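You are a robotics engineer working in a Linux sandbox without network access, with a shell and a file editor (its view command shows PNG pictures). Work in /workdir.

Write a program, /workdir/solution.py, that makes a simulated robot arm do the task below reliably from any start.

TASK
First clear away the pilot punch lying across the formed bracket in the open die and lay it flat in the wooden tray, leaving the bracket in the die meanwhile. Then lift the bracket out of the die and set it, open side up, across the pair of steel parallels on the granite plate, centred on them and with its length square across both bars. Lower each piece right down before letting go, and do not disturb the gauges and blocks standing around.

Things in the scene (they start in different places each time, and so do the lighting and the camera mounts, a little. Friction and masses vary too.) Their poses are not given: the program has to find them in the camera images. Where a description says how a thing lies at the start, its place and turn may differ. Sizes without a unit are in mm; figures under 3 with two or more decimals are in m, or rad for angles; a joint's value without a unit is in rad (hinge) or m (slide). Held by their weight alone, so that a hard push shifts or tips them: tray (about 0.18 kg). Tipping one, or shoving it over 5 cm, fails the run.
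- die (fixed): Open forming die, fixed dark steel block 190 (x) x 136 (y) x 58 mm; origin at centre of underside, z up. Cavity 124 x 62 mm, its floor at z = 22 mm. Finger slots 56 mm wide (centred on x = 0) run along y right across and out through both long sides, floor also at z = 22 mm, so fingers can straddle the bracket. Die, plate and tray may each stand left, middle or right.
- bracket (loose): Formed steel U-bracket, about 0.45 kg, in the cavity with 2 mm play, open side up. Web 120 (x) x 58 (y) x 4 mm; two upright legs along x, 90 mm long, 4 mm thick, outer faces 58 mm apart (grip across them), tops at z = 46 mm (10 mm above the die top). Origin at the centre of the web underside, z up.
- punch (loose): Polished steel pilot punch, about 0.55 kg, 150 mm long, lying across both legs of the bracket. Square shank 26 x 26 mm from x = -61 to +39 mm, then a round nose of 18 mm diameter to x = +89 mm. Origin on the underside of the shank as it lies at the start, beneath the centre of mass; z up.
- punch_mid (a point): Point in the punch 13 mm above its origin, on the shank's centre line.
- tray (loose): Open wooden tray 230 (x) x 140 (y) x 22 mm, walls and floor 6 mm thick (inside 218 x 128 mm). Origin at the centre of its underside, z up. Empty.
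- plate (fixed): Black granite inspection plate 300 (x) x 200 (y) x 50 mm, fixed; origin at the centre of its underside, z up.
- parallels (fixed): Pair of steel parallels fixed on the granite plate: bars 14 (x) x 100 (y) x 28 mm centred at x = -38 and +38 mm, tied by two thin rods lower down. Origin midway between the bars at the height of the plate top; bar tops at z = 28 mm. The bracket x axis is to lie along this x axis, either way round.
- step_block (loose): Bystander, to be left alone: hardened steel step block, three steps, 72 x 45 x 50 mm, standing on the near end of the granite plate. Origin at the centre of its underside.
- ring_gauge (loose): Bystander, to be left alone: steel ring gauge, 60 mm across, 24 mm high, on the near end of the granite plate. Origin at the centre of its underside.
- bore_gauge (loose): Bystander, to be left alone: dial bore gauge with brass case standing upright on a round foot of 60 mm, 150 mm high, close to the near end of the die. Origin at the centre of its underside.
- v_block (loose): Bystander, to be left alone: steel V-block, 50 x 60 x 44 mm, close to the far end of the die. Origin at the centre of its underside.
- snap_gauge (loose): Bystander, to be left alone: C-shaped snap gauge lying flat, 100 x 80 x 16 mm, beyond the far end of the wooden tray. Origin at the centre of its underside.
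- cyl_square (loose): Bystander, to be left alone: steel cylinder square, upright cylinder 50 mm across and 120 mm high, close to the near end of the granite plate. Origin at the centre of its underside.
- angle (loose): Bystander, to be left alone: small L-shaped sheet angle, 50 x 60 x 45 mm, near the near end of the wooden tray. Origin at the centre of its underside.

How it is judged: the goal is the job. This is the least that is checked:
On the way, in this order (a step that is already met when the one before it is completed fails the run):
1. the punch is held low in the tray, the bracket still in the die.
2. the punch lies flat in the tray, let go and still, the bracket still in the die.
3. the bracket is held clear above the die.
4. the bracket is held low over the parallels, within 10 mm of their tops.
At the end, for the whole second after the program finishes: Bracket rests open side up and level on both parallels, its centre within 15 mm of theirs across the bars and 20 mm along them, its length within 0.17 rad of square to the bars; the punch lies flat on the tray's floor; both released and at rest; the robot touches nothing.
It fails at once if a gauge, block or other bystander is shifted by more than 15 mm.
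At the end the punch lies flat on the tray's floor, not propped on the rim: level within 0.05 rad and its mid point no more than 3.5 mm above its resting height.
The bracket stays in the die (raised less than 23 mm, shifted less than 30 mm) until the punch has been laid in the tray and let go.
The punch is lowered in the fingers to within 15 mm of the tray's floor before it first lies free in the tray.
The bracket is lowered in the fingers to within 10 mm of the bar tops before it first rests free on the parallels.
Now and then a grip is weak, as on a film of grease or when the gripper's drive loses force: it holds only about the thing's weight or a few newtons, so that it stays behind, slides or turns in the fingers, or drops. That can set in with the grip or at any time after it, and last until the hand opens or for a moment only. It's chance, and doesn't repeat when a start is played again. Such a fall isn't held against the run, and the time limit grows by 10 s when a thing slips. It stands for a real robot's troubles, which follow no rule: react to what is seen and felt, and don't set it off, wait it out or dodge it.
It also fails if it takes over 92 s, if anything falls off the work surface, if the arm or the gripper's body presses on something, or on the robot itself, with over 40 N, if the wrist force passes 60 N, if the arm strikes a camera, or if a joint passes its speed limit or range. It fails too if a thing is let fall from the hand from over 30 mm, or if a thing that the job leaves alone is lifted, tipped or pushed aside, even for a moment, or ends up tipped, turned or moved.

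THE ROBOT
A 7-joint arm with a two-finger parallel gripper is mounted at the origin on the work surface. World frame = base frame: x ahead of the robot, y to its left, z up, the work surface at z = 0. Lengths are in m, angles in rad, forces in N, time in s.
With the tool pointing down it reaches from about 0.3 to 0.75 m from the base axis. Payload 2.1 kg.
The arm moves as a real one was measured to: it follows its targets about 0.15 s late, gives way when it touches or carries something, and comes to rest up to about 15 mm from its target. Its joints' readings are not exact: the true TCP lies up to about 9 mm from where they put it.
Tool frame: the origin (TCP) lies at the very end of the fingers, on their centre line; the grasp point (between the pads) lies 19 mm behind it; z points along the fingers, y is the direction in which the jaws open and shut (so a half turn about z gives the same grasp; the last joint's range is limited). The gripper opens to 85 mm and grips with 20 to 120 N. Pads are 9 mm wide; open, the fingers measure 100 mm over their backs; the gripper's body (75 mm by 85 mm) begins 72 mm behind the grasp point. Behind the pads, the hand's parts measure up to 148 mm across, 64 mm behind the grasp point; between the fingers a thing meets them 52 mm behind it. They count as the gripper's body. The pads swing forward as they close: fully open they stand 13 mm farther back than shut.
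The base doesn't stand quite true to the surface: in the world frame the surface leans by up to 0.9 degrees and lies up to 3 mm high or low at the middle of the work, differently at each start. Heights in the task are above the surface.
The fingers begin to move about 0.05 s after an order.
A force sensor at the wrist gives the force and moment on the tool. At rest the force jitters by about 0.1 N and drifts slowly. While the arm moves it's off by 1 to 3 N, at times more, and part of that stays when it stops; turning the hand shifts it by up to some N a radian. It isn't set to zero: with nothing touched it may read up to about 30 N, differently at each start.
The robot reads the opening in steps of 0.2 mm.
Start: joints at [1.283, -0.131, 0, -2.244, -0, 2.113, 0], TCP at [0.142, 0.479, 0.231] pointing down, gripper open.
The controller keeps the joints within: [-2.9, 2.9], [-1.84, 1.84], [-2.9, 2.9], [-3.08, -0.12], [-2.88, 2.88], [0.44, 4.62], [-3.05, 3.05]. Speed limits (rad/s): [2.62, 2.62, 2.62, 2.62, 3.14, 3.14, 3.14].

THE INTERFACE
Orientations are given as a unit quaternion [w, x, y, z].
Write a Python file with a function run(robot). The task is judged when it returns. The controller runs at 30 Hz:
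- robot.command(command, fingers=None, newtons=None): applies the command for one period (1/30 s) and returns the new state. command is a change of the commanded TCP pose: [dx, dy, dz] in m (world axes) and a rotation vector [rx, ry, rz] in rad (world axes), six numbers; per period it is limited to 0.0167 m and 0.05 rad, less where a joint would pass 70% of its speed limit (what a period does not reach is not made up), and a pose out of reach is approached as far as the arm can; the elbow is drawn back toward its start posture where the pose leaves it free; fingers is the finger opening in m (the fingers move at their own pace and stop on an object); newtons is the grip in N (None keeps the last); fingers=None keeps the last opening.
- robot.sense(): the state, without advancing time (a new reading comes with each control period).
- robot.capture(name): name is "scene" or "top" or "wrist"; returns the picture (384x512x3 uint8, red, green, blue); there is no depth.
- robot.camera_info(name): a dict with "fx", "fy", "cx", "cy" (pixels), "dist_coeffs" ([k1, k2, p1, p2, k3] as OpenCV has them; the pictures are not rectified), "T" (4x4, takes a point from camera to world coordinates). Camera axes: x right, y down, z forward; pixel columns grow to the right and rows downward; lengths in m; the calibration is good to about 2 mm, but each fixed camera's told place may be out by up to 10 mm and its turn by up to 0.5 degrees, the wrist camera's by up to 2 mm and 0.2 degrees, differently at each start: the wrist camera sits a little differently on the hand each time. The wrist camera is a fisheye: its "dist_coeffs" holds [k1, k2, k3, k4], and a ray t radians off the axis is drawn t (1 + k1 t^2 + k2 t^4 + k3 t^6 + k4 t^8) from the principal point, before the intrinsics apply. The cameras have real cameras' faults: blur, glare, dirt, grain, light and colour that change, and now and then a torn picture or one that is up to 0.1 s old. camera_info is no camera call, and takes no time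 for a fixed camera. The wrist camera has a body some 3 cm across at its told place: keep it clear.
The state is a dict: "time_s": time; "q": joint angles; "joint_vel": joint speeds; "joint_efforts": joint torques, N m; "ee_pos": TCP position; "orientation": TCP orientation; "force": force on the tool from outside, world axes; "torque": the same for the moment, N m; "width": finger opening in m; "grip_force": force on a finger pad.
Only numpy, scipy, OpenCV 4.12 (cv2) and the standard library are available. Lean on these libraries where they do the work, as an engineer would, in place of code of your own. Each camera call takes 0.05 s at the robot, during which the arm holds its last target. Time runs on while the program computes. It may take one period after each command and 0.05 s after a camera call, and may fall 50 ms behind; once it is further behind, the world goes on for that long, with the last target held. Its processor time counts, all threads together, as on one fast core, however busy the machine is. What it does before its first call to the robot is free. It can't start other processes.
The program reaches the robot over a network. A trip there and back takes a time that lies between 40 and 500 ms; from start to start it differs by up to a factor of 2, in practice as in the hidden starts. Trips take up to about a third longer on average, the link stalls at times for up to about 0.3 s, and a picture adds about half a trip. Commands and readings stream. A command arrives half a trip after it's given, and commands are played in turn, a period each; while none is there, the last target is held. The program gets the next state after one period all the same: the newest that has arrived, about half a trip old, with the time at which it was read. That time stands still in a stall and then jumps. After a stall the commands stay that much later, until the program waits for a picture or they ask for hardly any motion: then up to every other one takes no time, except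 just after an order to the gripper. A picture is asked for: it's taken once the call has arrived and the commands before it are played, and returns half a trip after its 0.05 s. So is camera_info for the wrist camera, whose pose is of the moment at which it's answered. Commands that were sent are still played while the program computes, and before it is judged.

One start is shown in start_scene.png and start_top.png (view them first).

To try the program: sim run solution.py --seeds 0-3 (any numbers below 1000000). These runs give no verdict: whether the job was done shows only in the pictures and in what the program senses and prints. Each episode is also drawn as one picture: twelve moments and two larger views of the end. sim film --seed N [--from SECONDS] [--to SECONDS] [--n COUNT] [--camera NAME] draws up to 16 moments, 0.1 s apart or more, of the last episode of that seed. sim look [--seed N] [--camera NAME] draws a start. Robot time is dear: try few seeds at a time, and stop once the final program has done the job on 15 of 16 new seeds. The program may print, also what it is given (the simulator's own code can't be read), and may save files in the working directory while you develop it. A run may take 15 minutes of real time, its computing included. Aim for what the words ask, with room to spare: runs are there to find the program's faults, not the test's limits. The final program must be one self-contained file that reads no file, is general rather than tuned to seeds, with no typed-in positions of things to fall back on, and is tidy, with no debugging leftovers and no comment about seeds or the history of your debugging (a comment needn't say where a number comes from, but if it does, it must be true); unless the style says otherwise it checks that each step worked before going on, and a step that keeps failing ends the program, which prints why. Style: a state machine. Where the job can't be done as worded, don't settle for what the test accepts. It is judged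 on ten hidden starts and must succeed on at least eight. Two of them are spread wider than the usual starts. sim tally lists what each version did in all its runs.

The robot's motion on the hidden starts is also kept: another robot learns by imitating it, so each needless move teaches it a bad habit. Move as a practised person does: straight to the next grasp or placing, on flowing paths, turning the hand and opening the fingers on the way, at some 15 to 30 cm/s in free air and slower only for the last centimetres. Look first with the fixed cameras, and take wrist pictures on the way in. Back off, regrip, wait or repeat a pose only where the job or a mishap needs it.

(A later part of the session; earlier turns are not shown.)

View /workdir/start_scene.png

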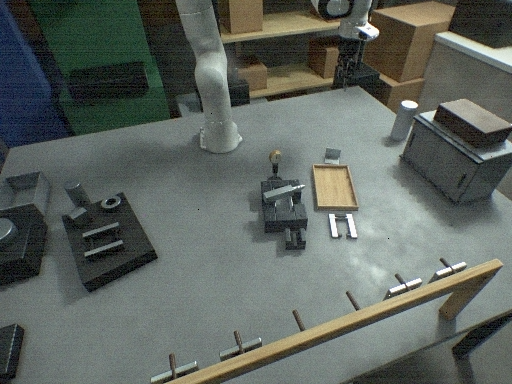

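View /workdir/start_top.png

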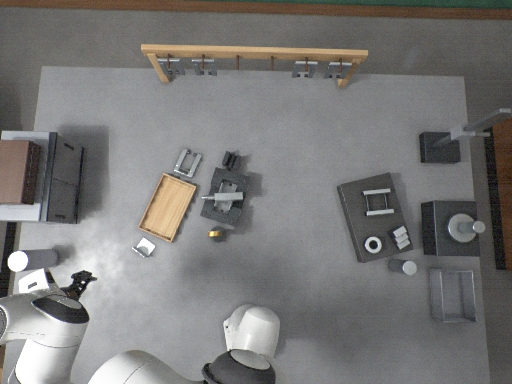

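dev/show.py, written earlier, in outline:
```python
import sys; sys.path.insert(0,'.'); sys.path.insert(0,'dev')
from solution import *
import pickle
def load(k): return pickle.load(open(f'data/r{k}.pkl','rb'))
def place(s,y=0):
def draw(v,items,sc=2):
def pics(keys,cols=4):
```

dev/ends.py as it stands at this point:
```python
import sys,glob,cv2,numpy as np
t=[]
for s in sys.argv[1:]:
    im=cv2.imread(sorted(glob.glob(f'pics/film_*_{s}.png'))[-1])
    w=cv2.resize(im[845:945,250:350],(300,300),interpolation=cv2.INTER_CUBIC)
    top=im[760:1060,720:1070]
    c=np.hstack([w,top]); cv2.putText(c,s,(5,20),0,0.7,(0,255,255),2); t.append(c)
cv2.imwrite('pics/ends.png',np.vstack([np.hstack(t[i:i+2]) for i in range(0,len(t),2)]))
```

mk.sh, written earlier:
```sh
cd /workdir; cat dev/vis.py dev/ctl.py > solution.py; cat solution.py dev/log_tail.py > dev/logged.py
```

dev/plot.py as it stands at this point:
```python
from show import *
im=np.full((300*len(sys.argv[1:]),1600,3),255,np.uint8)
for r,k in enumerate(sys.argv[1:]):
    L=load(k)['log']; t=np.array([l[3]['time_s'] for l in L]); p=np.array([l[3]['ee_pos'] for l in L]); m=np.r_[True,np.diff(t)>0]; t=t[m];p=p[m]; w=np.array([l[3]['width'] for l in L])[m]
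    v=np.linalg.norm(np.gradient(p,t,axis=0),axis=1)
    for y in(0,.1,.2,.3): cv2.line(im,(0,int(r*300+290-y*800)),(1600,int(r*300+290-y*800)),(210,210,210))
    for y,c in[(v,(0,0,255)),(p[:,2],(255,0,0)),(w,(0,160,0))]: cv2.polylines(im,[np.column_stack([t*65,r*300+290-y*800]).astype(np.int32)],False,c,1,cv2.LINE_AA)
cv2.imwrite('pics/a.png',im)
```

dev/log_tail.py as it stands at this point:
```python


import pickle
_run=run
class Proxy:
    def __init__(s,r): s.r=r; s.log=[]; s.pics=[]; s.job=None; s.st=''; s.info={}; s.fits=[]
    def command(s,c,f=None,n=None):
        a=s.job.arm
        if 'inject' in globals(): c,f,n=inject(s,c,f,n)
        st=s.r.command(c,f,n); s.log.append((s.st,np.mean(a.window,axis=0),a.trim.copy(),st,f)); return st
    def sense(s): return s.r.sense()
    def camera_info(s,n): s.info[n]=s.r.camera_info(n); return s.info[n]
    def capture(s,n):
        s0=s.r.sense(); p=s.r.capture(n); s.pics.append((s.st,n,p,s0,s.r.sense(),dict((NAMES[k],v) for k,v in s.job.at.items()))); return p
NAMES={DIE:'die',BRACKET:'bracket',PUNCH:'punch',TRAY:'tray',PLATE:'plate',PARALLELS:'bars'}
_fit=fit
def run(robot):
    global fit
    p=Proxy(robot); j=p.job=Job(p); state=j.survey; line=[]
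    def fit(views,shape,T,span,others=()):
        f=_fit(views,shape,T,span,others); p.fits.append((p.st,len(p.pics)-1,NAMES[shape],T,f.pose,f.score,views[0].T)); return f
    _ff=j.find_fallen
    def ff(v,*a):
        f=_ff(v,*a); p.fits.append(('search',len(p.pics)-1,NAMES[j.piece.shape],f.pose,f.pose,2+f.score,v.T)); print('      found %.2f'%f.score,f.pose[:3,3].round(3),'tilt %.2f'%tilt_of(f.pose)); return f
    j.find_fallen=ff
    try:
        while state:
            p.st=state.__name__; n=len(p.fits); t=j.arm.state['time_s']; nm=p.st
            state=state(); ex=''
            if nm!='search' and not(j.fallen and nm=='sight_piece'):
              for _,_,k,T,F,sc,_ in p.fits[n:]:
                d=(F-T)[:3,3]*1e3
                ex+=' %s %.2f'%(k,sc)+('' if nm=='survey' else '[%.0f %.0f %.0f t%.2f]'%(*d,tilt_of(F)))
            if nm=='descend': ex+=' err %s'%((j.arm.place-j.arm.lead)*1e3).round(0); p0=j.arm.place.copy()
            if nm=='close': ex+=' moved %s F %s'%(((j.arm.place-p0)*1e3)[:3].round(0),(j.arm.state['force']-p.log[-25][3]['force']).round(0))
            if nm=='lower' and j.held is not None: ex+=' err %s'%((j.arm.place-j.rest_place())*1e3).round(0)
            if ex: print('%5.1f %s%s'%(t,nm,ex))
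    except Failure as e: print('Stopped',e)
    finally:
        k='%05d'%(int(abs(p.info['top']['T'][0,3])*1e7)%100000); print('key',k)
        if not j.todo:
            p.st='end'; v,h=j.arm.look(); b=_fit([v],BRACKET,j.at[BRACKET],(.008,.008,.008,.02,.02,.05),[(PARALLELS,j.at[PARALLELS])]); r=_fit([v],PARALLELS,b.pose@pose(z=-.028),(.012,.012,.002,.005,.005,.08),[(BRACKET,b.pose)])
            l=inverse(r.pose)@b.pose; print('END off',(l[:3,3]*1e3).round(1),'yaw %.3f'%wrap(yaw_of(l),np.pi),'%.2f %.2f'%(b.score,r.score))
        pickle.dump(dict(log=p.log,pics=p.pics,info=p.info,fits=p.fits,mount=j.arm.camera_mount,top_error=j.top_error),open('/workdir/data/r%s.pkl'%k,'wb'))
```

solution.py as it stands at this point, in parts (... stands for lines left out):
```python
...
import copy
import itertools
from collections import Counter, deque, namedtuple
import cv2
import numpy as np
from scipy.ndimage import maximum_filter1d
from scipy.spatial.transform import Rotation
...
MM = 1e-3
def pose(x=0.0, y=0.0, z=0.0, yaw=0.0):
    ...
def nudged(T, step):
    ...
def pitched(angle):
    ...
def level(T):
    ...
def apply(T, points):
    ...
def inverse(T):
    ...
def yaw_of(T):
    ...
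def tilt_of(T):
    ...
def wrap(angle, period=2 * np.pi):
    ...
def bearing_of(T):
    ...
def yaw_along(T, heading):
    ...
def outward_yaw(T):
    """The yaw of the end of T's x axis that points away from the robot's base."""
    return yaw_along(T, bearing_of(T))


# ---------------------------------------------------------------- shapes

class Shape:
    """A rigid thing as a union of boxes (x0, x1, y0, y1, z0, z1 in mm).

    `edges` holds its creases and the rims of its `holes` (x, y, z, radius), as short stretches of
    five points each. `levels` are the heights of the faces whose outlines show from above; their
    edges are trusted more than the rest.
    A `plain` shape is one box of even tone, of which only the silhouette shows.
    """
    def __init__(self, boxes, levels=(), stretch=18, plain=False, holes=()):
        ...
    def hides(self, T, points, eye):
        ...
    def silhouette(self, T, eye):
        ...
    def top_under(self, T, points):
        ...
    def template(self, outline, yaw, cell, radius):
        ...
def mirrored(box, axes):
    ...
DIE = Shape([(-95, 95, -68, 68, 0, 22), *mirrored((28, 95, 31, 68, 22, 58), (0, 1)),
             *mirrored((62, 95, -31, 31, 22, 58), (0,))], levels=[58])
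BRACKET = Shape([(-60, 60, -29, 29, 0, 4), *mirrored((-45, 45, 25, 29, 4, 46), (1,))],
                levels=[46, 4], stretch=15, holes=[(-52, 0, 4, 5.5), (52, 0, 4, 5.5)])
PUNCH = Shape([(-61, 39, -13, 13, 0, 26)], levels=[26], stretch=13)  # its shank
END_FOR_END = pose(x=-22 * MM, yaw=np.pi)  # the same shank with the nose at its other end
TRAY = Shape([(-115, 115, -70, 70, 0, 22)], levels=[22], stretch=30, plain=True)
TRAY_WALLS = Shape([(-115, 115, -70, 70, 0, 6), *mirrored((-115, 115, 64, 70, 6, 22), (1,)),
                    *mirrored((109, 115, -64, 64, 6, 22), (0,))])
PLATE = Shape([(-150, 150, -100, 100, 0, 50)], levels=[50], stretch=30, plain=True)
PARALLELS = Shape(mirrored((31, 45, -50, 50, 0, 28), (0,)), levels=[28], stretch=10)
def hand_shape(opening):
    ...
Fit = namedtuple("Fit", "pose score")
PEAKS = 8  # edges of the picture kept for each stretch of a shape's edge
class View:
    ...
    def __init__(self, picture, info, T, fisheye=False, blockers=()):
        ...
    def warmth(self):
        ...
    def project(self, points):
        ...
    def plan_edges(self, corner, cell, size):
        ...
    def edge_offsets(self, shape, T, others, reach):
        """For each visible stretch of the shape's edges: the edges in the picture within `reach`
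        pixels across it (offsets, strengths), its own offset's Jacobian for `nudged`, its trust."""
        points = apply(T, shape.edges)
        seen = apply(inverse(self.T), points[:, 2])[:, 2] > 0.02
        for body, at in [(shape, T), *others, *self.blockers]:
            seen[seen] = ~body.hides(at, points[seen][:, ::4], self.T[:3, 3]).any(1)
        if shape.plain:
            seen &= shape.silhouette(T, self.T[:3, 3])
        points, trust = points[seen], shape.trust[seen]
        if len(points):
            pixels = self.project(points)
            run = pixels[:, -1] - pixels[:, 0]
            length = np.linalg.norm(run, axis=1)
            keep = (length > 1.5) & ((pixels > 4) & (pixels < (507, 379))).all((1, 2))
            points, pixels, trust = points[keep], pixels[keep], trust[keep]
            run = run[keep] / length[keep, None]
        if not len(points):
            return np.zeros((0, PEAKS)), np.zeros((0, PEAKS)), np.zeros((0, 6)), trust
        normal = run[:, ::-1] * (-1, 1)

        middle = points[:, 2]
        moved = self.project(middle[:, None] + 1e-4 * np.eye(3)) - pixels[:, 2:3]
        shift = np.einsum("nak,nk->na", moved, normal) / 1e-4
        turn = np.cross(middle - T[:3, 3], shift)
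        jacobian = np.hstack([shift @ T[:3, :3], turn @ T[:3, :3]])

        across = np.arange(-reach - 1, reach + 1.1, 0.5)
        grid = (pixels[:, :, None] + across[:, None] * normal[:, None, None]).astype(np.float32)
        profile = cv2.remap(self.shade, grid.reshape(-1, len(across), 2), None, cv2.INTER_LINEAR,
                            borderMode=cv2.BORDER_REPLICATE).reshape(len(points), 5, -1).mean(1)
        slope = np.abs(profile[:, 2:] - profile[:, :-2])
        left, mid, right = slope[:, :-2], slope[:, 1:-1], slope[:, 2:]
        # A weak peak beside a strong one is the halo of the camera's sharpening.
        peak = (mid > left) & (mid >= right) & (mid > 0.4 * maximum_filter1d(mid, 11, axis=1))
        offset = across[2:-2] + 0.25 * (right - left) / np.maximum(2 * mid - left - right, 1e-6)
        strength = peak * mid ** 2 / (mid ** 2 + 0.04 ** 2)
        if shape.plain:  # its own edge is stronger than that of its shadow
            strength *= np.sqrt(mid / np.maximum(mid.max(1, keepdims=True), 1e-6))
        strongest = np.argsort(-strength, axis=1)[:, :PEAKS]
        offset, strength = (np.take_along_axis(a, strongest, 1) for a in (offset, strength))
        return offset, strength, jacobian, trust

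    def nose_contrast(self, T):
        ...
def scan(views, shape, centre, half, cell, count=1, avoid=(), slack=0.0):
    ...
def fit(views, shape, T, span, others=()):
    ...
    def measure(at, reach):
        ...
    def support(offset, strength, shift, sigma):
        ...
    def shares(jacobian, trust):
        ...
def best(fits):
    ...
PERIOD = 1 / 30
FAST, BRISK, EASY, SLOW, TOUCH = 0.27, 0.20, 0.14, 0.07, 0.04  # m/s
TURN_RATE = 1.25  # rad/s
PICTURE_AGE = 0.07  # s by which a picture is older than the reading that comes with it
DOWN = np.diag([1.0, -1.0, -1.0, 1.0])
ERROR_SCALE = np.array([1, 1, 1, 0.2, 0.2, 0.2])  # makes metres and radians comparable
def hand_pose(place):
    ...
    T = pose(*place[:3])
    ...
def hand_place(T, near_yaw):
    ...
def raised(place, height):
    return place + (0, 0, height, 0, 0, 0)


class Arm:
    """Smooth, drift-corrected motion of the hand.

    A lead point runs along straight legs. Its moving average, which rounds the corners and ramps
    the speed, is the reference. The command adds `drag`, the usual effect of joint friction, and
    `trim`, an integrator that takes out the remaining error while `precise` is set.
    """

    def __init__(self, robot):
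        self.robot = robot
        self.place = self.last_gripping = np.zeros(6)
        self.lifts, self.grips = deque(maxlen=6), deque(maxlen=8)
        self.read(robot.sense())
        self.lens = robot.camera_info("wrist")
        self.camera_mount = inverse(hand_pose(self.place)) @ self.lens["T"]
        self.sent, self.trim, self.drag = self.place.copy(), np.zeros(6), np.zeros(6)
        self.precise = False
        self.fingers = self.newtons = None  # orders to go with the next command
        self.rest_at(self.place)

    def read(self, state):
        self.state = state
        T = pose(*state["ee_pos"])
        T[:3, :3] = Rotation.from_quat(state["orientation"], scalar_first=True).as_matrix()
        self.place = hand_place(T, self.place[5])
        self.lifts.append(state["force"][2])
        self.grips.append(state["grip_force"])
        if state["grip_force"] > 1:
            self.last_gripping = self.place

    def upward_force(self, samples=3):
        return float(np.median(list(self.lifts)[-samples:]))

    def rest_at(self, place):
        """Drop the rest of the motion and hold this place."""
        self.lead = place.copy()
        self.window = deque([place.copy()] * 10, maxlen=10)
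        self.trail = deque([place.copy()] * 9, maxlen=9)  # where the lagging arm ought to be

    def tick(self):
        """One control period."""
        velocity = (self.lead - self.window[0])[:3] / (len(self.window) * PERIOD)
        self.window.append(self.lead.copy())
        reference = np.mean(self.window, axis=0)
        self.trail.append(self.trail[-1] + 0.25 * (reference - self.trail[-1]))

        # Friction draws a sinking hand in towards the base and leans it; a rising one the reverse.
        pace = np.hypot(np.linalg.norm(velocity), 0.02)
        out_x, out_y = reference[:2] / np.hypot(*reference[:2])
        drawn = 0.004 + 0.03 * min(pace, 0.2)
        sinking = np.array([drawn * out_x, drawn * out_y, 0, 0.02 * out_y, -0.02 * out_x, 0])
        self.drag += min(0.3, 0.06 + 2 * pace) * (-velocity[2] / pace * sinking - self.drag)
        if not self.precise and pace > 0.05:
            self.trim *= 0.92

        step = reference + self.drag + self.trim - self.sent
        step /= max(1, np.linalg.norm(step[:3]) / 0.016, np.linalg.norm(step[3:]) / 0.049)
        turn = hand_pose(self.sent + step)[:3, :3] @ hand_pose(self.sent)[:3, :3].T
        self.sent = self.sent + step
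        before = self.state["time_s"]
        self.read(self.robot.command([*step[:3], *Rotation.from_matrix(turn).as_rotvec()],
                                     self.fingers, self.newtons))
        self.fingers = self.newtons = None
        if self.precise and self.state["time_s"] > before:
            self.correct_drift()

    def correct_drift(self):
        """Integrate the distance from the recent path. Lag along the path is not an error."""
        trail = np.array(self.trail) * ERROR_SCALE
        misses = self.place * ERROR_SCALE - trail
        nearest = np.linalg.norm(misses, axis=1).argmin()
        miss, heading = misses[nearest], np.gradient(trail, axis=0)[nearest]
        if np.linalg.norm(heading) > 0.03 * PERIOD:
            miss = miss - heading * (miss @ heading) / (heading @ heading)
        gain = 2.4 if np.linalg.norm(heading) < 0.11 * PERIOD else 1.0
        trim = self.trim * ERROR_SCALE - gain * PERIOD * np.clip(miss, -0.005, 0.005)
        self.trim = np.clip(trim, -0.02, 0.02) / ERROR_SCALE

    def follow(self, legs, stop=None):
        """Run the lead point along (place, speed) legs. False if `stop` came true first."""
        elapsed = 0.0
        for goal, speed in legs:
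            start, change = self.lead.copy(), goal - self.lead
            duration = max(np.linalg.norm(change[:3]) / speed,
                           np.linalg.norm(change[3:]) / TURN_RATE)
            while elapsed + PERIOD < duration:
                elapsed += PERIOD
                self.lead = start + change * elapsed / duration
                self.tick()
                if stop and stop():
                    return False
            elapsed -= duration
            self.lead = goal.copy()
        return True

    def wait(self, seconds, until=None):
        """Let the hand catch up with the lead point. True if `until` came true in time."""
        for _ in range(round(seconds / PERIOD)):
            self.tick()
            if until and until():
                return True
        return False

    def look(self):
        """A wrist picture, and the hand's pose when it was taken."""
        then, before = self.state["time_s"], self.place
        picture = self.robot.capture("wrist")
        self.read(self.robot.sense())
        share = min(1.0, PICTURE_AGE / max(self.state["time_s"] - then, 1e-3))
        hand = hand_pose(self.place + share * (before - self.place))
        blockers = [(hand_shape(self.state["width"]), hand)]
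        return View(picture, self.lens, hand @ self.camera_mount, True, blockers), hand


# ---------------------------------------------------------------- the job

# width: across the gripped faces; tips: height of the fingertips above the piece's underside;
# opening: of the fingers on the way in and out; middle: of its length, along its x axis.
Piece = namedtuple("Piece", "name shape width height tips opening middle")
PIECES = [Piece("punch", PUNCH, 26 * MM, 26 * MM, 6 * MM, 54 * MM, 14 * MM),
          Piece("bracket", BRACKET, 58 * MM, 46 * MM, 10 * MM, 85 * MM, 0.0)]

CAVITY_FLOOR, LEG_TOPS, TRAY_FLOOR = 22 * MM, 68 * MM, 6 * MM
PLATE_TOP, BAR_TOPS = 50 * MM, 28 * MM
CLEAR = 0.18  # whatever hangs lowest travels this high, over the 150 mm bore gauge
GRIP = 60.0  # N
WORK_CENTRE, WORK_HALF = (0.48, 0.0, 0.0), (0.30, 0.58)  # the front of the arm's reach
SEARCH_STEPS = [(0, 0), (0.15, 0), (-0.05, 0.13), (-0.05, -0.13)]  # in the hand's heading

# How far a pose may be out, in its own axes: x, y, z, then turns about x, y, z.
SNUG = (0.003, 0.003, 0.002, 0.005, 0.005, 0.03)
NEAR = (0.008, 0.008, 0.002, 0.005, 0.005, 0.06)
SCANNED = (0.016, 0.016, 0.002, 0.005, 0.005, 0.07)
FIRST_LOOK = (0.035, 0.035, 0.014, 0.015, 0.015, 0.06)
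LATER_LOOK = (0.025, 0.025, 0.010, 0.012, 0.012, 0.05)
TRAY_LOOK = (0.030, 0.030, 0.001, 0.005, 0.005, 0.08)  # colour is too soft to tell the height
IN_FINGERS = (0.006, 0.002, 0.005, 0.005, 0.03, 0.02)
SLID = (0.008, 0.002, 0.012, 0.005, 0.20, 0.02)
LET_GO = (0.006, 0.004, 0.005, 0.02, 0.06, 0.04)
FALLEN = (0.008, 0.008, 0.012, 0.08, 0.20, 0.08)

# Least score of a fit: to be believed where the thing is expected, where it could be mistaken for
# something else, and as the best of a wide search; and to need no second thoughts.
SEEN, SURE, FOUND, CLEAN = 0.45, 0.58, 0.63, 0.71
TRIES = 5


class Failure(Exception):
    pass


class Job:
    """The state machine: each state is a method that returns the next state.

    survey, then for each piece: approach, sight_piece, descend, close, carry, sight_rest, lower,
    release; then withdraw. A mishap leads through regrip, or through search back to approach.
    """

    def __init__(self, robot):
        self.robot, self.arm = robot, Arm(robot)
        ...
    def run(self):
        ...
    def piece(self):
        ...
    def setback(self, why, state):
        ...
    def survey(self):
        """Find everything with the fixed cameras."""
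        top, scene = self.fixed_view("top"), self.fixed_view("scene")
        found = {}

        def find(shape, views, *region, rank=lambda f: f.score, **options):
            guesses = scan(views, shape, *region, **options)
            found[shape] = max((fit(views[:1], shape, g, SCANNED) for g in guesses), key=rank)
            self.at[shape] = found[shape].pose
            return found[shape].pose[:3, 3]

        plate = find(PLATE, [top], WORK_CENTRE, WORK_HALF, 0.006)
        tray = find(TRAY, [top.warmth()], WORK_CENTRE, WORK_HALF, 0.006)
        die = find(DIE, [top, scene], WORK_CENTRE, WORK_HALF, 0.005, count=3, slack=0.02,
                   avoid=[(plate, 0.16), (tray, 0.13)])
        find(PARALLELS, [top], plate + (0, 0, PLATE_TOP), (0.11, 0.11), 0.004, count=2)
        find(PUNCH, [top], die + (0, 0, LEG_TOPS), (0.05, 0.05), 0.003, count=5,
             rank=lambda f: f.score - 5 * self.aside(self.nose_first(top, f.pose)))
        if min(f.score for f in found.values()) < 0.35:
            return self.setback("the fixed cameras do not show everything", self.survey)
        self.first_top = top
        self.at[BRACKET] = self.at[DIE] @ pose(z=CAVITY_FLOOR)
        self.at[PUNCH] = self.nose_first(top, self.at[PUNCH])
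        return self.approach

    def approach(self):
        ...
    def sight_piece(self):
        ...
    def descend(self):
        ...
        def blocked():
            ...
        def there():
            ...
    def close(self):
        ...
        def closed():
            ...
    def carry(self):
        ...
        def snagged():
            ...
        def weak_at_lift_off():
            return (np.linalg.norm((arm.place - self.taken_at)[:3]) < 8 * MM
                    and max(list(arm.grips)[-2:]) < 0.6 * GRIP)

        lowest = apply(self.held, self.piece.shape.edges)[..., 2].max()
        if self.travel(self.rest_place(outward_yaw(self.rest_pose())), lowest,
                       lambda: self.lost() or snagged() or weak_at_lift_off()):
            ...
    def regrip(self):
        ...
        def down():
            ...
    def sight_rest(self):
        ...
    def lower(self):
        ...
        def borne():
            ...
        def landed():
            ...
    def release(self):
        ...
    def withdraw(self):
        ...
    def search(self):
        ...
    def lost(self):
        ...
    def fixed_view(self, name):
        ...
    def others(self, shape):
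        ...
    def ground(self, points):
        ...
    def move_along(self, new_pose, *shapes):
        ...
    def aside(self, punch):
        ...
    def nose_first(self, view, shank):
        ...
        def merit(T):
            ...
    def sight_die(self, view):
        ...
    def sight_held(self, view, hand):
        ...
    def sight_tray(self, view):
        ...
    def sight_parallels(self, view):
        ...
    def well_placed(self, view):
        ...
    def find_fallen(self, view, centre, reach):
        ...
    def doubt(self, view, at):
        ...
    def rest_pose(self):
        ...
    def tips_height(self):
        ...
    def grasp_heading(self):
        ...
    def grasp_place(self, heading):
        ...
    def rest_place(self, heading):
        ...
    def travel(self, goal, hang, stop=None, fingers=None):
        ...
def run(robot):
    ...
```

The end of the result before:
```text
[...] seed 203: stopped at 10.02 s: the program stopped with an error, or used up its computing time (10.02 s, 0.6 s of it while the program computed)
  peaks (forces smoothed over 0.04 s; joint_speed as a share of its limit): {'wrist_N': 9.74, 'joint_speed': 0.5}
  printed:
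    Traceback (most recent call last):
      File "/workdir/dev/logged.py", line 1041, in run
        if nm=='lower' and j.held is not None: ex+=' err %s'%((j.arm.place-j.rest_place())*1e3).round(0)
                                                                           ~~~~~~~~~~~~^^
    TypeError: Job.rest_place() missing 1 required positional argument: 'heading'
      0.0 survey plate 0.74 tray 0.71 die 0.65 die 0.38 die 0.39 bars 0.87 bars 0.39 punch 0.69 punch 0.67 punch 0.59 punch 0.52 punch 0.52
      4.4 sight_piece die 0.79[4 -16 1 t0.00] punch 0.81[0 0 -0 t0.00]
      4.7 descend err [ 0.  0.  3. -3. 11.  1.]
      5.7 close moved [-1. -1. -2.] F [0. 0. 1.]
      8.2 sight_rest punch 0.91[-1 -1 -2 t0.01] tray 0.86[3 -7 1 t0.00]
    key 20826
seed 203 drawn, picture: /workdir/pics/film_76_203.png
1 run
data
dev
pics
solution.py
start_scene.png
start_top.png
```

```bash
cd /workdir && sed -i 's/j.rest_place()/j.rest_place(j.arm.lead[5])/' dev/log_tail.py && sh dev/mk.sh && cat > dev/t14.py <<'E'
from show import *
d=load(sys.argv[1]); p=d['pics'][0][2]; v=View(p,d['info']['top'],d['info']['top']['T'])
fs={}
for f in d['fits']:
    if f[0]=='survey' and (f[2] not in fs or f[5]>fs[f[2]][5]): fs[f[2]]=f
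P,B=fs['plate'][4],fs['bars'][4]; print(inverse(P)@B, P, d['info']['top']['T'])
c=v.project(P[None,:3,3])[0]; sc=7
def crop(im): x,y=(c*sc).astype(int); return im[y-400:y+400,x-320:x+320]
cv2.imwrite('pics/a.png',np.hstack([crop(draw(v,[],sc)),crop(draw(v,[(PLATE,P),(PARALLELS,B)],sc))])[:,:,::-1])
E
python3 dev/t14.py 20826
```

View /workdir/pics/a.png

```text
[[ 0.999 -0.047 -0.     0.06 ]
 [ 0.047  0.999 -0.     0.013]
 [ 0.     0.     1.     0.05 ]
 [ 0.     0.     0.     1.   ]] [[ 1.     0.024  0.     0.366]
 [-0.024  1.    -0.     0.344]
 [-0.     0.     1.     0.   ]
 [ 0.     0.     0.     1.   ]] [[-0.018 -0.991  0.133  0.322]
 [-1.     0.019 -0.     0.016]
 [-0.002 -0.133 -0.991  1.212]
 [ 0.     0.     0.     1.   ]]
```

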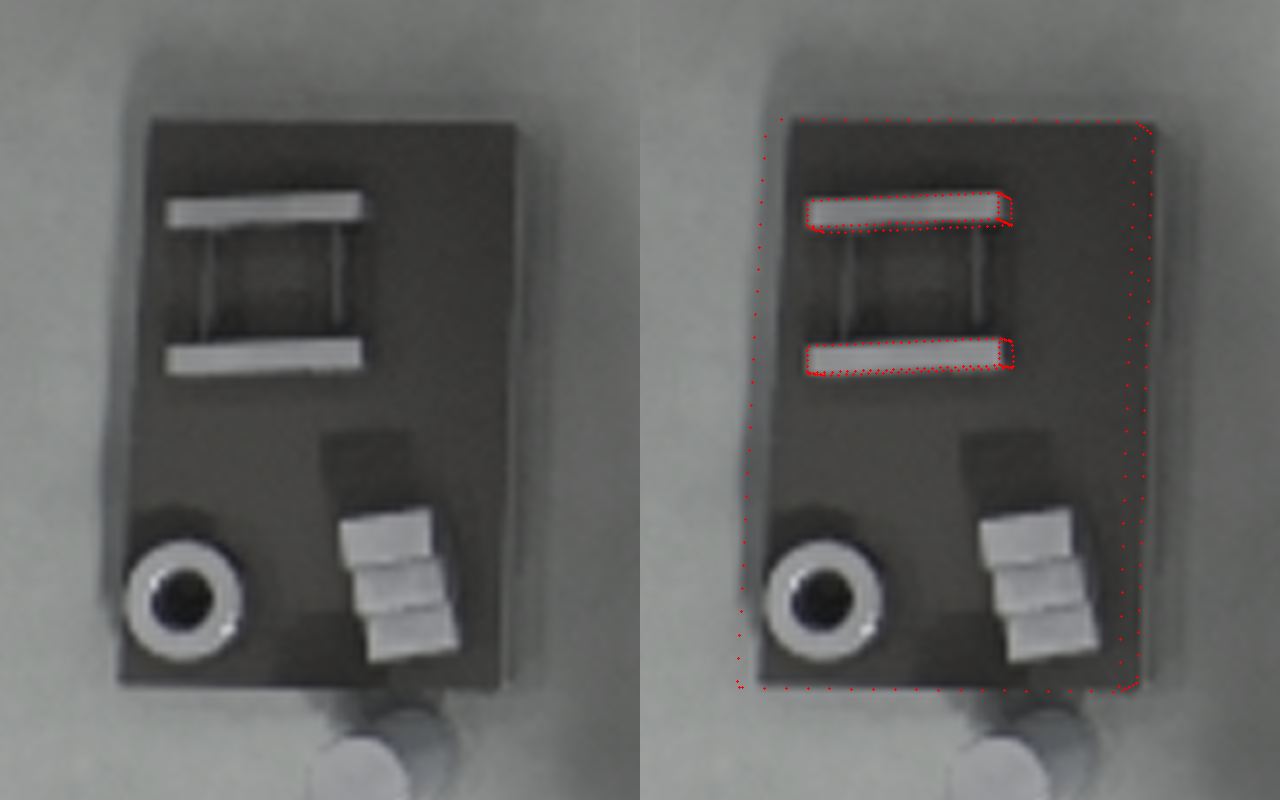

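```bash
cd /workdir && cat dev/t13.py; ls data | wc -l; ls data | head -60 | tr '\n' ' '
```

```text
from t4 import *
import glob
class R:
    def camera_info(s,n): return s.i[n]
    def capture(s,n): return s.p[n]
for f in sorted(glob.glob('data/s*.pkl'))+sorted(glob.glob('data/r*.pkl')):
    d=pickle.load(open(f,'rb')); r=R()
    if 'pics' in d: r.i=d['info']; r.p={p[1]:p[2] for p in d['pics'][:2]}
    else: r.i={c:d[c+'_info'] for c in('top','scene')}; r.p={c:d[c][1] for c in r.i}
    j=Job.__new__(Job); j.robot=r; j.at={}; j.fallen=False; j.todo=list(PIECES); n=j.survey()
    q=inverse(j.at[DIE])@j.at[PUNCH]; print(f[5:-4],n.__name__[:3],(q[:2,3]*1e3).round(0),'%.2f'%yaw_of(q),end=' | ')
43
e0.pkl e1.pkl e2.pkl e3.pkl r01029.pkl r07780.pkl r09757.pkl r14020.pkl r20826.pkl r24499.pkl r42995.pkl r44582.pkl r45173.pkl r46197.pkl r47804.pkl r56130.pkl r57721.pkl r63888.pkl r68883.pkl r73261.pkl r75558.pkl r77189.pkl r89068.pkl r90275.pkl r95915.pkl r99300.pkl r99919.pkl s0.pkl s1.pkl s10.pkl s11.pkl s12.pkl s13.pkl s14.pkl s15.pkl s2.pkl s3.pkl s4.pkl s5.pkl s6.pkl s7.pkl s8.pkl s9.pkl
```

```bash
cd /workdir && cat > dev/t15.py <<'E'
from show import *
import glob,copy
TOP=copy.copy(PLATE); TOP.silhouette=lambda T,e: PLATE.outlines[0]
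UNI=copy.copy(PLATE); UNI.silhouette=lambda T,e: PLATE.outlines[0]|PLATE.silhouette(T,e)
ims=[]
def crop(v,P,items,txt,sc=3):
    c=v.project(P[None,:3,3])[0]; x,y=(c*sc).astype(int)
    im=draw(v,items,sc)[y-150:y+150,x-130:x+130].copy(); im=cv2.resize(im,(260,300)); cv2.putText(im,txt,(3,14),0,.5,(255,255,0),1); return im
for f in sorted(glob.glob('data/s*.pkl'))+sorted(glob.glob('data/r*.pkl')):
    d=pickle.load(open(f,'rb'))
    i,p=(d['info']['top'],d['pics'][0][2]) if 'pics' in d else (d['top_info'],d['top'][1])
    v=View(p,i,i['T']); g=scan([v],PLATE,WORK_CENTRE,WORK_HALF,.006)[0]
    F=[fit([v],s,g,SCANNED) for s in (PLATE,TOP,UNI)]
    line='%-7s y%5.2f '%(f[5:-4],g[1,3])+' '.join('%.2f %s'%(x.score,((x.pose-F[2].pose)[:2,3]*1e3).round(0)) for x in F)
    if 'fits' in d:
        for w in [x for x in d['fits'] if x[2]=='plate' and x[0]=='sight_rest'][:1]:
            pc=d['pics'][w[1]]; at=pc[5]; hand=w[6]@inverse(d['mount'])
            vw=View(pc[2],d['info']['wrist'],w[6],True,[(hand_shape(pc[4]['width']),hand)])
            br=[x for x in d['fits'] if x[2]=='bracket' and x[1]==w[1]]
            o=[(BRACKET,br[0][4]),(PARALLELS,at['bars']),(DIE,at['die'])]
            W=[fit([vw],s,w[3],LATER_LOOK,o) for s in (PLATE,TOP,UNI)]
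            line+=' | '+' '.join('%.2f %s'%(x.score,((x.pose-W[2].pose)[:3,3]*1e3).round(0)) for x in W)
    print(line)
    if max(np.abs((x.pose-F[2].pose)[:2,3]).max() for x in F)>.003:
        ims.append(np.vstack([crop(v,g,[(PLATE,x.pose)],f[5:-4]+' '+n) for x,n in zip(F,('sil','top','uni'))]))
cv2.imwrite('pics/a.png',np.hstack(ims[:7])[:,:,::-1])
E
python3 dev/t15.py
```

```text
s0      y-0.40 0.86 [0. 0.] 0.71 [-1. 12.] 0.71 [0. 0.]
s1      y 0.38 0.75 [-0. -1.] 0.76 [0. 0.] 0.72 [0. 0.]
s10     y-0.28 0.85 [-0.  0.] 0.69 [-1.  6.] 0.79 [0. 0.]
s11     y 0.43 0.74 [ 0. -0.] 0.58 [-0. -1.] 0.63 [0. 0.]
s12     y-0.34 0.58 [-0.  2.] 0.58 [-0. -0.] 0.48 [0. 0.]
s13     y-0.25 0.74 [-0. -2.] 0.84 [0. 1.] 0.76 [0. 0.]
s14     y 0.45 0.76 [-0. -0.] 0.60 [  2. -12.] 0.64 [0. 0.]
s15     y 0.32 0.75 [-0. -0.] 0.59 [-1. -9.] 0.64 [0. 0.]
s2      y-0.42 0.89 [1. 0.] 0.75 [ 2. 12.] 0.76 [0. 0.]
s3      y 0.44 0.76 [-0. -1.] 0.72 [0. 1.] 0.72 [0. 0.]
s4      y-0.24 0.66 [-1. -2.] 0.62 [0. 6.] 0.57 [0. 0.]
s5      y-0.08 0.69 [ 3. -1.] 0.67 [-2.  0.] 0.66 [0. 0.]
s6      y 0.01 0.73 [-1.  0.] 0.88 [-1.  0.] 0.78 [0. 0.]
s7      y-0.39 0.76 [0. 0.] 0.63 [-2. 11.] 0.61 [0. 0.]
s8      y 0.25 0.71 [0. 2.] 0.82 [-0. -1.] 0.72 [0. 0.]
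s9      y-0.28 0.84 [-0.  1.] 0.72 [-2.  9.] 0.77 [0. 0.]
r01029  y-0.32 0.61 [-1.  3.] 0.67 [ 0. -1.] 0.59 [0. 0.] | 0.80 [0. 0. 0.] 0.80 [0. 0. 0.] 0.80 [0. 0. 0.]
r07780  y 0.29 0.73 [0. 1.] 0.80 [-0. -1.] 0.72 [0. 0.]
r09757  y 0.43 0.76 [ 1. -1.] 0.67 [-0.  1.] 0.65 [0. 0.] | 0.71 [0. 0. 0.] 0.71 [0. 0. 0.] 0.71 [0. 0. 0.]
r14020  y 0.45 0.76 [-0. -0.] 0.60 [  2. -12.] 0.64 [0. 0.] | 0.85 [0. 0. 0.] 0.85 [0. 0. 0.] 0.85 [0. 0. 0.]
r20826  y 0.34 0.74 [ 0. 11.] 0.85 [0. 0.] 0.74 [0. 0.]
r24499  y 0.38 0.75 [-0. -1.] 0.76 [0. 0.] 0.72 [0. 0.] | 0.80 [0. 0. 0.] 0.80 [0. 0. 0.] 0.80 [0. 0. 0.]
r42995  y-0.25 0.75 [-0. -2.] 0.85 [0. 1.] 0.76 [0. 0.] | 0.90 [0. 0. 0.] 0.90 [0. 0. 0.] 0.90 [0. 0. 0.]
r44582  y 0.29 0.84 [ 0. -0.] 0.77 [-1. -1.] 0.79 [0. 0.] | 0.82 [0. 0. 0.] 0.82 [0. 0. 0.] 0.82 [0. 0. 0.]
r45173  y-0.39 0.76 [-0.  0.] 0.63 [-2. 11.] 0.62 [0. 0.] | 0.94 [0. 0. 0.] 0.94 [0. 0. 0.] 0.94 [0. 0. 0.]
r46197  y-0.28 0.81 [-0.  1.] 0.76 [ 1. -2.] 0.75 [0. 0.] | 0.85 [0. 0. 0.] 0.85 [0. 0. 0.] 0.85 [0. 0. 0.]
r47804  y-0.33 0.57 [-0.  2.] 0.58 [ 0. -1.] 0.47 [0. 0.]
r56130  y 0.32 0.74 [-0. -0.] 0.59 [-1. -9.] 0.64 [0. 0.]
r57721  y 0.34 0.73 [1. 1.] 0.66 [-1. -5.] 0.65 [0. 0.] | 0.78 [0. 0. 0.] 0.78 [0. 0. 0.] 0.78 [0. 0. 0.]
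r63888  y 0.44 0.76 [-0. -1.] 0.71 [0. 1.] 0.71 [0. 0.] | 0.76 [0. 0. 0.] 0.76 [0. 0. 0.] 0.76 [0. 0. 0.]
r68883  y 0.43 0.74 [ 0. -0.] 0.58 [-0. -1.] 0.63 [0. 0.]
r73261  y-0.07 0.79 [ 0. -0.] 0.79 [-0.  0.] 0.76 [0. 0.] | 0.81 [0. 0. 0.] 0.81 [0. 0. 0.] 0.81 [0. 0. 0.]
r75558  y 0.25 0.72 [0. 2.] 0.83 [-0. -1.] 0.73 [0. 0.] | 0.80 [0. 0. 0.] 0.80 [0. 0. 0.] 0.80 [0. 0. 0.]
r77189  y 0.01 0.74 [-0.  0.] 0.89 [-1.  0.] 0.79 [0. 0.] | 0.86 [0. 0. 0.] 0.86 [0. 0. 0.] 0.86 [0. 0. 0.]
r89068  y-0.42 0.89 [1. 0.] 0.74 [ 2. 12.] 0.76 [0. 0.] | 0.88 [0. 0. 0.] 0.88 [0. 0. 0.] 0.88 [0. 0. 0.]
r90275  y-0.28 0.84 [-0.  0.] 0.68 [-1.  6.] 0.77 [0. 0.]
r95915  y-0.08 0.70 [ 3. -1.] 0.67 [-2.  0.] 0.66 [0. 0.] | 0.85 [0. 0. 0.] 0.85 [0. 0. 0.] 0.85 [0. 0. 0.]
r99300  y-0.24 0.65 [-1. -2.] 0.62 [0. 6.] 0.56 [0. 0.] | 0.92 [0. 0. 0.] 0.92 [0. 0. 0.] 0.92 [0. 0. 0.]
r99919  y-0.40 0.85 [-0.  0.] 0.71 [-1. 12.] 0.71 [0. 0.] | 0.81 [0. 0. 0.] 0.81 [0. 0. 0.] 0.81 [0. 0. 0.]
```

```bash
cd /workdir && cp solution.py dev/prev.py && python3 - <<'E'
p='dev/vis.py'; s=open(p).read()
for a,b in [
("    A `plain` shape is one box of even tone, of which only the silhouette shows.\n",
 "    A `plain` shape is one box of even tone, of which only the silhouette shows, and the outline of\n    the top where a polished side mirrors the table.\n"),
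("seen &= shape.silhouette(T, self.T[:3, 3])","seen &= shape.silhouette(T, self.T[:3, 3]) | shape.outlines[0]")]:
    assert s.count(a)==1; s=s.replace(a,b)
open(p,'w').write(s)
E
sh dev/mk.sh; awk 'length>100' solution.py; cat > dev/t16.py <<'E'
from show import *
import glob, prev, solution
class R:
    def camera_info(s,n): return s.i[n]
    def capture(s,n): return s.p[n]
ims=[]
for f in sorted(glob.glob('data/s*.pkl'))+sorted(glob.glob('data/r*.pkl')):
    d=pickle.load(open(f,'rb')); r=R()
    if 'pics' in d: r.i=d['info']; r.p={p[1]:p[2] for p in d['pics'][:2]}
    else: r.i={c:d[c+'_info'] for c in('top','scene')}; r.p={c:d[c][1] for c in r.i}
    A=[]
    for m in (prev,solution):
        j=m.Job.__new__(m.Job); j.robot=r; j.at={}; j.fallen=False; j.todo=list(m.PIECES); n=j.survey()
        A.append([j.at[s] for s in (m.PLATE,m.TRAY,m.PARALLELS,m.DIE,m.PUNCH)])
    v=j.first_top
    line='%-7s %s '%(f[5:-4],n.__name__[:3])+' '.join(str(((b-a)[:2,3]*1e3).round(0).astype(int)) for a,b in zip(*A))+' tray %.2f'%fit([v.warmth()],TRAY,j.at[TRAY],SCANNED).score
    for w in [x for x in d.get('fits',[]) if x[2]=='tray' and x[0]=='sight_rest'][:1]:
        pc=d['pics'][w[1]]; hand=w[6]@inverse(d['mount']); pu=[x for x in d['fits'] if x[2]=='punch' and x[1]==w[1]][0][4]
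        W=[m.fit([m.View(pc[2],d['info']['wrist'],w[6],True,[(m.hand_shape(pc[4]['width']),hand)]).warmth()],m.TRAY,w[3],m.TRAY_LOOK,[(m.PUNCH,pu)]) for m in (prev,solution)]
        line+=' | wrist %.2f %.2f %s'%(W[0].score,W[1].score,((W[1].pose-W[0].pose)[:3,3]*1e3).round(0))
    print(line)
    if f[5:-4] in('r20826','s0','s12','s4','s14','s5','r01029','r57721'):
        c=v.project(j.at[PLATE][None,:3,3])[0]; x,y=(c*4).astype(int); ims.append(draw(v,[(PLATE,j.at[PLATE])],4)[y-220:y+200,x-170:x+170])
cv2.imwrite('pics/a.png',np.vstack([np.hstack(ims[:4]),np.hstack(ims[4:])])[:,:,::-1])
E
python3 dev/t16.py
```

View /workdir/pics/a.png

```text
s0      app [0 0] [-2  0] [0 0] [0 0] [0 0] tray 0.67
s1      app [0 1] [-1 -1] [0 0] [0 0] [0 0] tray 0.76
s10     app [0 0] [-2 -1] [0 0] [0 0] [0 0] tray 0.76
s11     app [0 0] [0 1] [0 0] [0 0] [0 0] tray 0.49
s12     app [ 0 -2] [-1  0] [ 0 -2] [0 0] [0 0] tray 0.83
s13     app [0 2] [-2  1] [0 1] [0 0] [0 0] tray 0.72
s14     app [0 0] [-1 -1] [0 0] [0 0] [0 0] tray 0.77
s15     app [0 0] [-1  2] [0 0] [0 0] [0 0] tray 0.73
s2      app [-1  0] [ 0 -1] [0 0] [0 0] [0 0] tray 0.71
s3      app [0 1] [-1  0] [0 0] [0 0] [0 0] tray 0.80
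s4      app [1 2] [ 0 -1] [0 0] [0 0] [0 0] tray 0.77
s5      app [-3  1] [-1  1] [0 0] [0 0] [0 0] tray 0.74
s6      app [1 0] [-1  1] [0 0] [0 0] [0 0] tray 0.68
s7      app [0 0] [-1 -1] [0 0] [0 0] [0 0] tray 0.87
s8      app [ 0 -2] [-1  2] [0 0] [0 0] [0 0] tray 0.67
s9      app [ 0 -1] [-2  0] [0 0] [0 0] [0 0] tray 0.71
r01029  app [ 1 -3] [-1  0] [0 0] [0 0] [0 0] tray 0.78 | wrist 0.91 0.91 [0. 0. 0.]
r07780  app [ 0 -1] [-2  2] [ 0 -1] [0 0] [0 0] tray 0.67 | wrist 0.86 0.86 [0. 0. 0.]
r09757  app [-1  1] [0 1] [0 1] [0 0] [0 0] tray 0.70 | wrist 0.90 0.90 [0. 0. 0.]
r14020  app [0 0] [-1  0] [0 0] [0 0] [0 0] tray 0.76 | wrist 0.86 0.86 [0. 0. 0.]
r20826  app [  0 -11] [0 0] [0 0] [0 0] [0 0] tray 0.68 | wrist 0.86 0.86 [0. 0. 0.]
r24499  app [0 1] [-1 -1] [0 0] [0 0] [0 0] tray 0.76 | wrist 0.88 0.88 [0. 0. 0.]
r42995  app [0 2] [-2  1] [0 0] [0 0] [0 0] tray 0.74 | wrist 0.80 0.80 [0. 0. 0.]
r44582  app [0 0] [0 0] [0 0] [0 0] [0 0] tray 0.80 | wrist 0.93 0.93 [0. 0. 0.]
r45173  app [0 0] [-1 -1] [0 0] [0 0] [0 0] tray 0.86 | wrist 0.86 0.86 [0. 0. 0.]
r46197  app [ 0 -1] [-2  0] [0 0] [0 0] [0 0] tray 0.67 | wrist 0.89 0.89 [0. 0. 0.]
r47804  app [ 0 -2] [-1  0] [ 0 -2] [0 0] [0 0] tray 0.83 | wrist 0.82 0.82 [0. 0. 0.]
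r56130  app [0 0] [-1  3] [0 0] [0 0] [0 0] tray 0.74 | wrist 0.82 0.82 [0. 0. 0.]
r57721  app [-1 -1] [-1  1] [ 0 -1] [0 0] [0 0] tray 0.72 | wrist 0.89 0.89 [0. 0. 0.]
r63888  app [0 1] [-1  0] [0 0] [0 0] [0 0] tray 0.79 | wrist 0.77 0.77 [0. 0. 0.]
r68883  app [0 0] [0 2] [0 0] [0 0] [0 0] tray 0.58 | wrist 0.90 0.90 [0. 0. 0.]
r73261  app [0 0] [0 1] [0 0] [0 0] [0 0] tray 0.75 | wrist 0.84 0.84 [0. 0. 0.]
r75558  app [ 0 -2] [-1  2] [0 0] [0 0] [0 0] tray 0.68 | wrist 0.77 0.77 [0. 0. 0.]
r77189  app [0 0] [0 1] [0 0] [0 0] [0 0] tray 0.66 | wrist 0.87 0.87 [0. 0. 0.]
r89068  app [-1  0] [ 0 -1] [0 0] [0 0] [0 0] tray 0.73 | wrist 0.85 0.85 [0. 0. 0.]
r90275  app [0 0] [-2 -1] [0 0] [0 0] [0 0] tray 0.76 | wrist 0.92 0.92 [0. 0. 0.]
r95915  app [-3  1] [-1  1] [0 1] [0 0] [0 0] tray 0.74 | wrist 0.85 0.85 [0. 0. 0.]
r99300  app [1 2] [ 0 -1] [0 0] [0 0] [0 0] tray 0.76 | wrist 0.91 0.91 [0. 0. 0.]
r99919  app [0 0] [-2  0] [0 0] [0 0] [0 0] tray 0.67 | wrist 0.73 0.73 [-0.  0. -0.]
```

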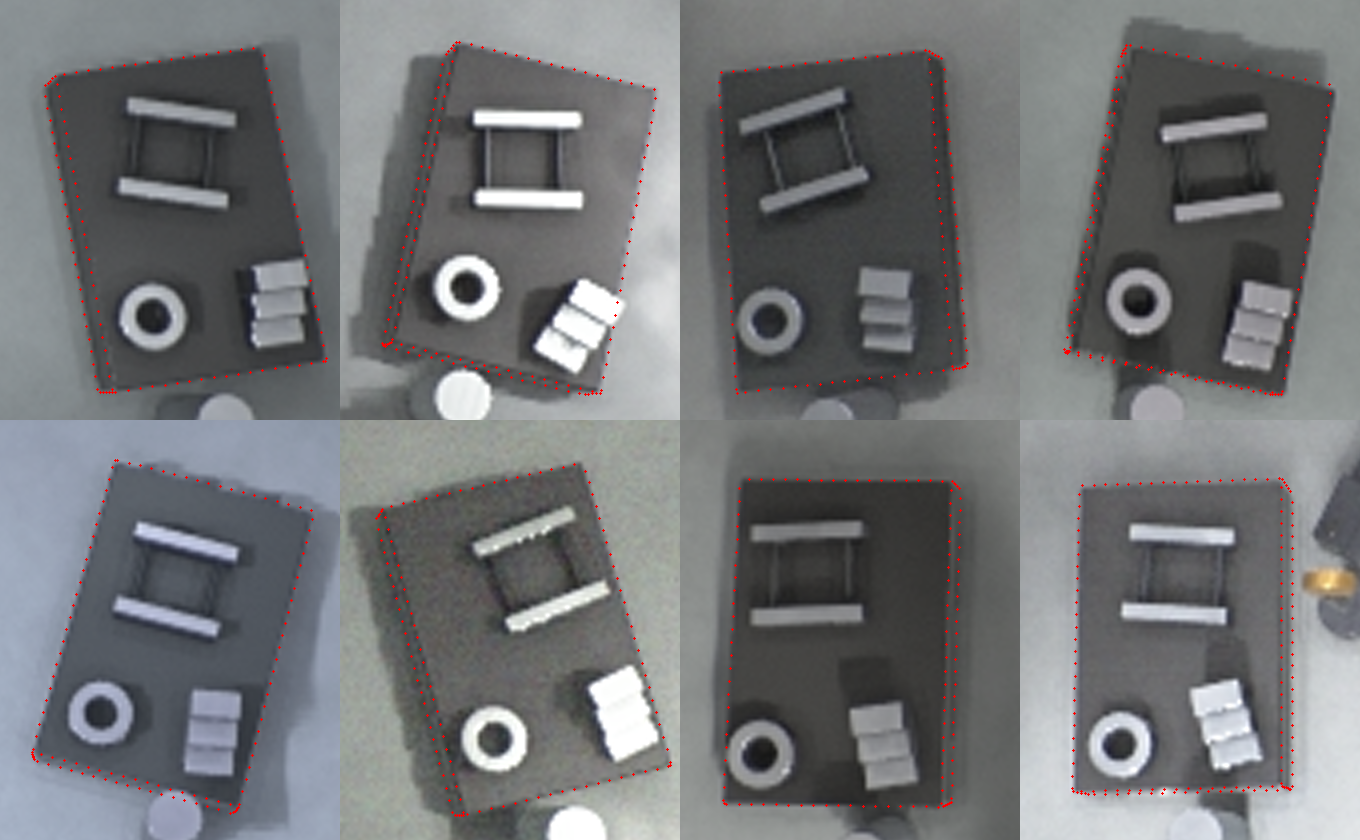

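```bash
cd /workdir && sed -i 's/for f in found.values()) < 0.35:/for f in found.values()) < 0.3:/' dev/ctl.py && sh dev/mk.sh && sim run solution.py --seeds 203 | grep -v drawn; sim run solution.py --seeds 300-306 | grep -v drawn; python3 dev/ends.py 203 300 301 302 303 304 305 306; ls pics/film*203*
```

View /workdir/pics/ends.png

```text
seed 203: ran (21.62 s, 0.62 s of it while the program computed)
  peaks (forces smoothed over 0.04 s; joint_speed as a share of its limit): {'wrist_N': 12.13, 'joint_speed': 0.5}
  printed:
    Done: the punch is in the tray and the bracket on the parallels.
1 run
seed 300: ran (19.52 s, 0.55 s of it while the program computed)
  peaks (forces smoothed over 0.04 s; joint_speed as a share of its limit): {'wrist_N': 10.76, 'joint_speed': 0.53}
  printed:
    Done: the punch is in the tray and the bracket on the parallels.
seed 301: ran (21.22 s, 0.53 s of it while the program computed)
  peaks (forces smoothed over 0.04 s; joint_speed as a share of its limit): {'wrist_N': 14.17, 'joint_speed': 0.35}
  printed:
    Done: the punch is in the tray and the bracket on the parallels.
seed 302: ran (26.1 s, 0.5 s of it while the program computed)
  peaks (forces smoothed over 0.04 s; joint_speed as a share of its limit): {'wrist_N': 12.05, 'joint_speed': 0.33}
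  printed:
    Done: the punch is in the tray and the bracket on the parallels.
seed 303: ran (21.74 s, 0.54 s of it while the program computed)
  peaks (forces smoothed over 0.04 s; joint_speed as a share of its limit): {'wrist_N': 9.26, 'joint_speed': 0.25}
  printed:
    Done: the punch is in the tray and the bracket on the parallels.
seed 304: ran (38.49 s, 3.88 s of it while the program computed)
  peaks (forces smoothed over 0.04 s; joint_speed as a share of its limit): {'wrist_N': 11.9, 'joint_speed': 0.56}
  printed:
    11.5 s, the punch does not lie as it should
    18.0 s, the fingers did not close on the punch
    22.5 s, the fingers did not close on the punch
    27.0 s, the fingers did not close on the punch
    32.7 s, the fingers did not close on the punch
    Stopped: the fingers did not close on the punch (5 times)
seed 305: ran (24.54 s, 0.57 s of it while the program computed)
  peaks (forces smoothed over 0.04 s; joint_speed as a share of its limit): {'wrist_N': 10.29, 'joint_speed': 0.48}
  printed:
    Done: the punch is in the tray and the bracket on the parallels.
seed 306: ran (33.43 s, 1.9 s of it while the program computed)
  peaks (forces smoothed over 0.04 s; joint_speed as a share of its limit): {'wrist_N': 12.76, 'joint_speed': 0.48}
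  printed:
    9.8 s, the punch does not lie as it should
    Done: the punch is in the tray and the bracket on the parallels.
7 run
pics/film_75_203.png
pics/film_76_203.png
pics/film_77_203.png
```

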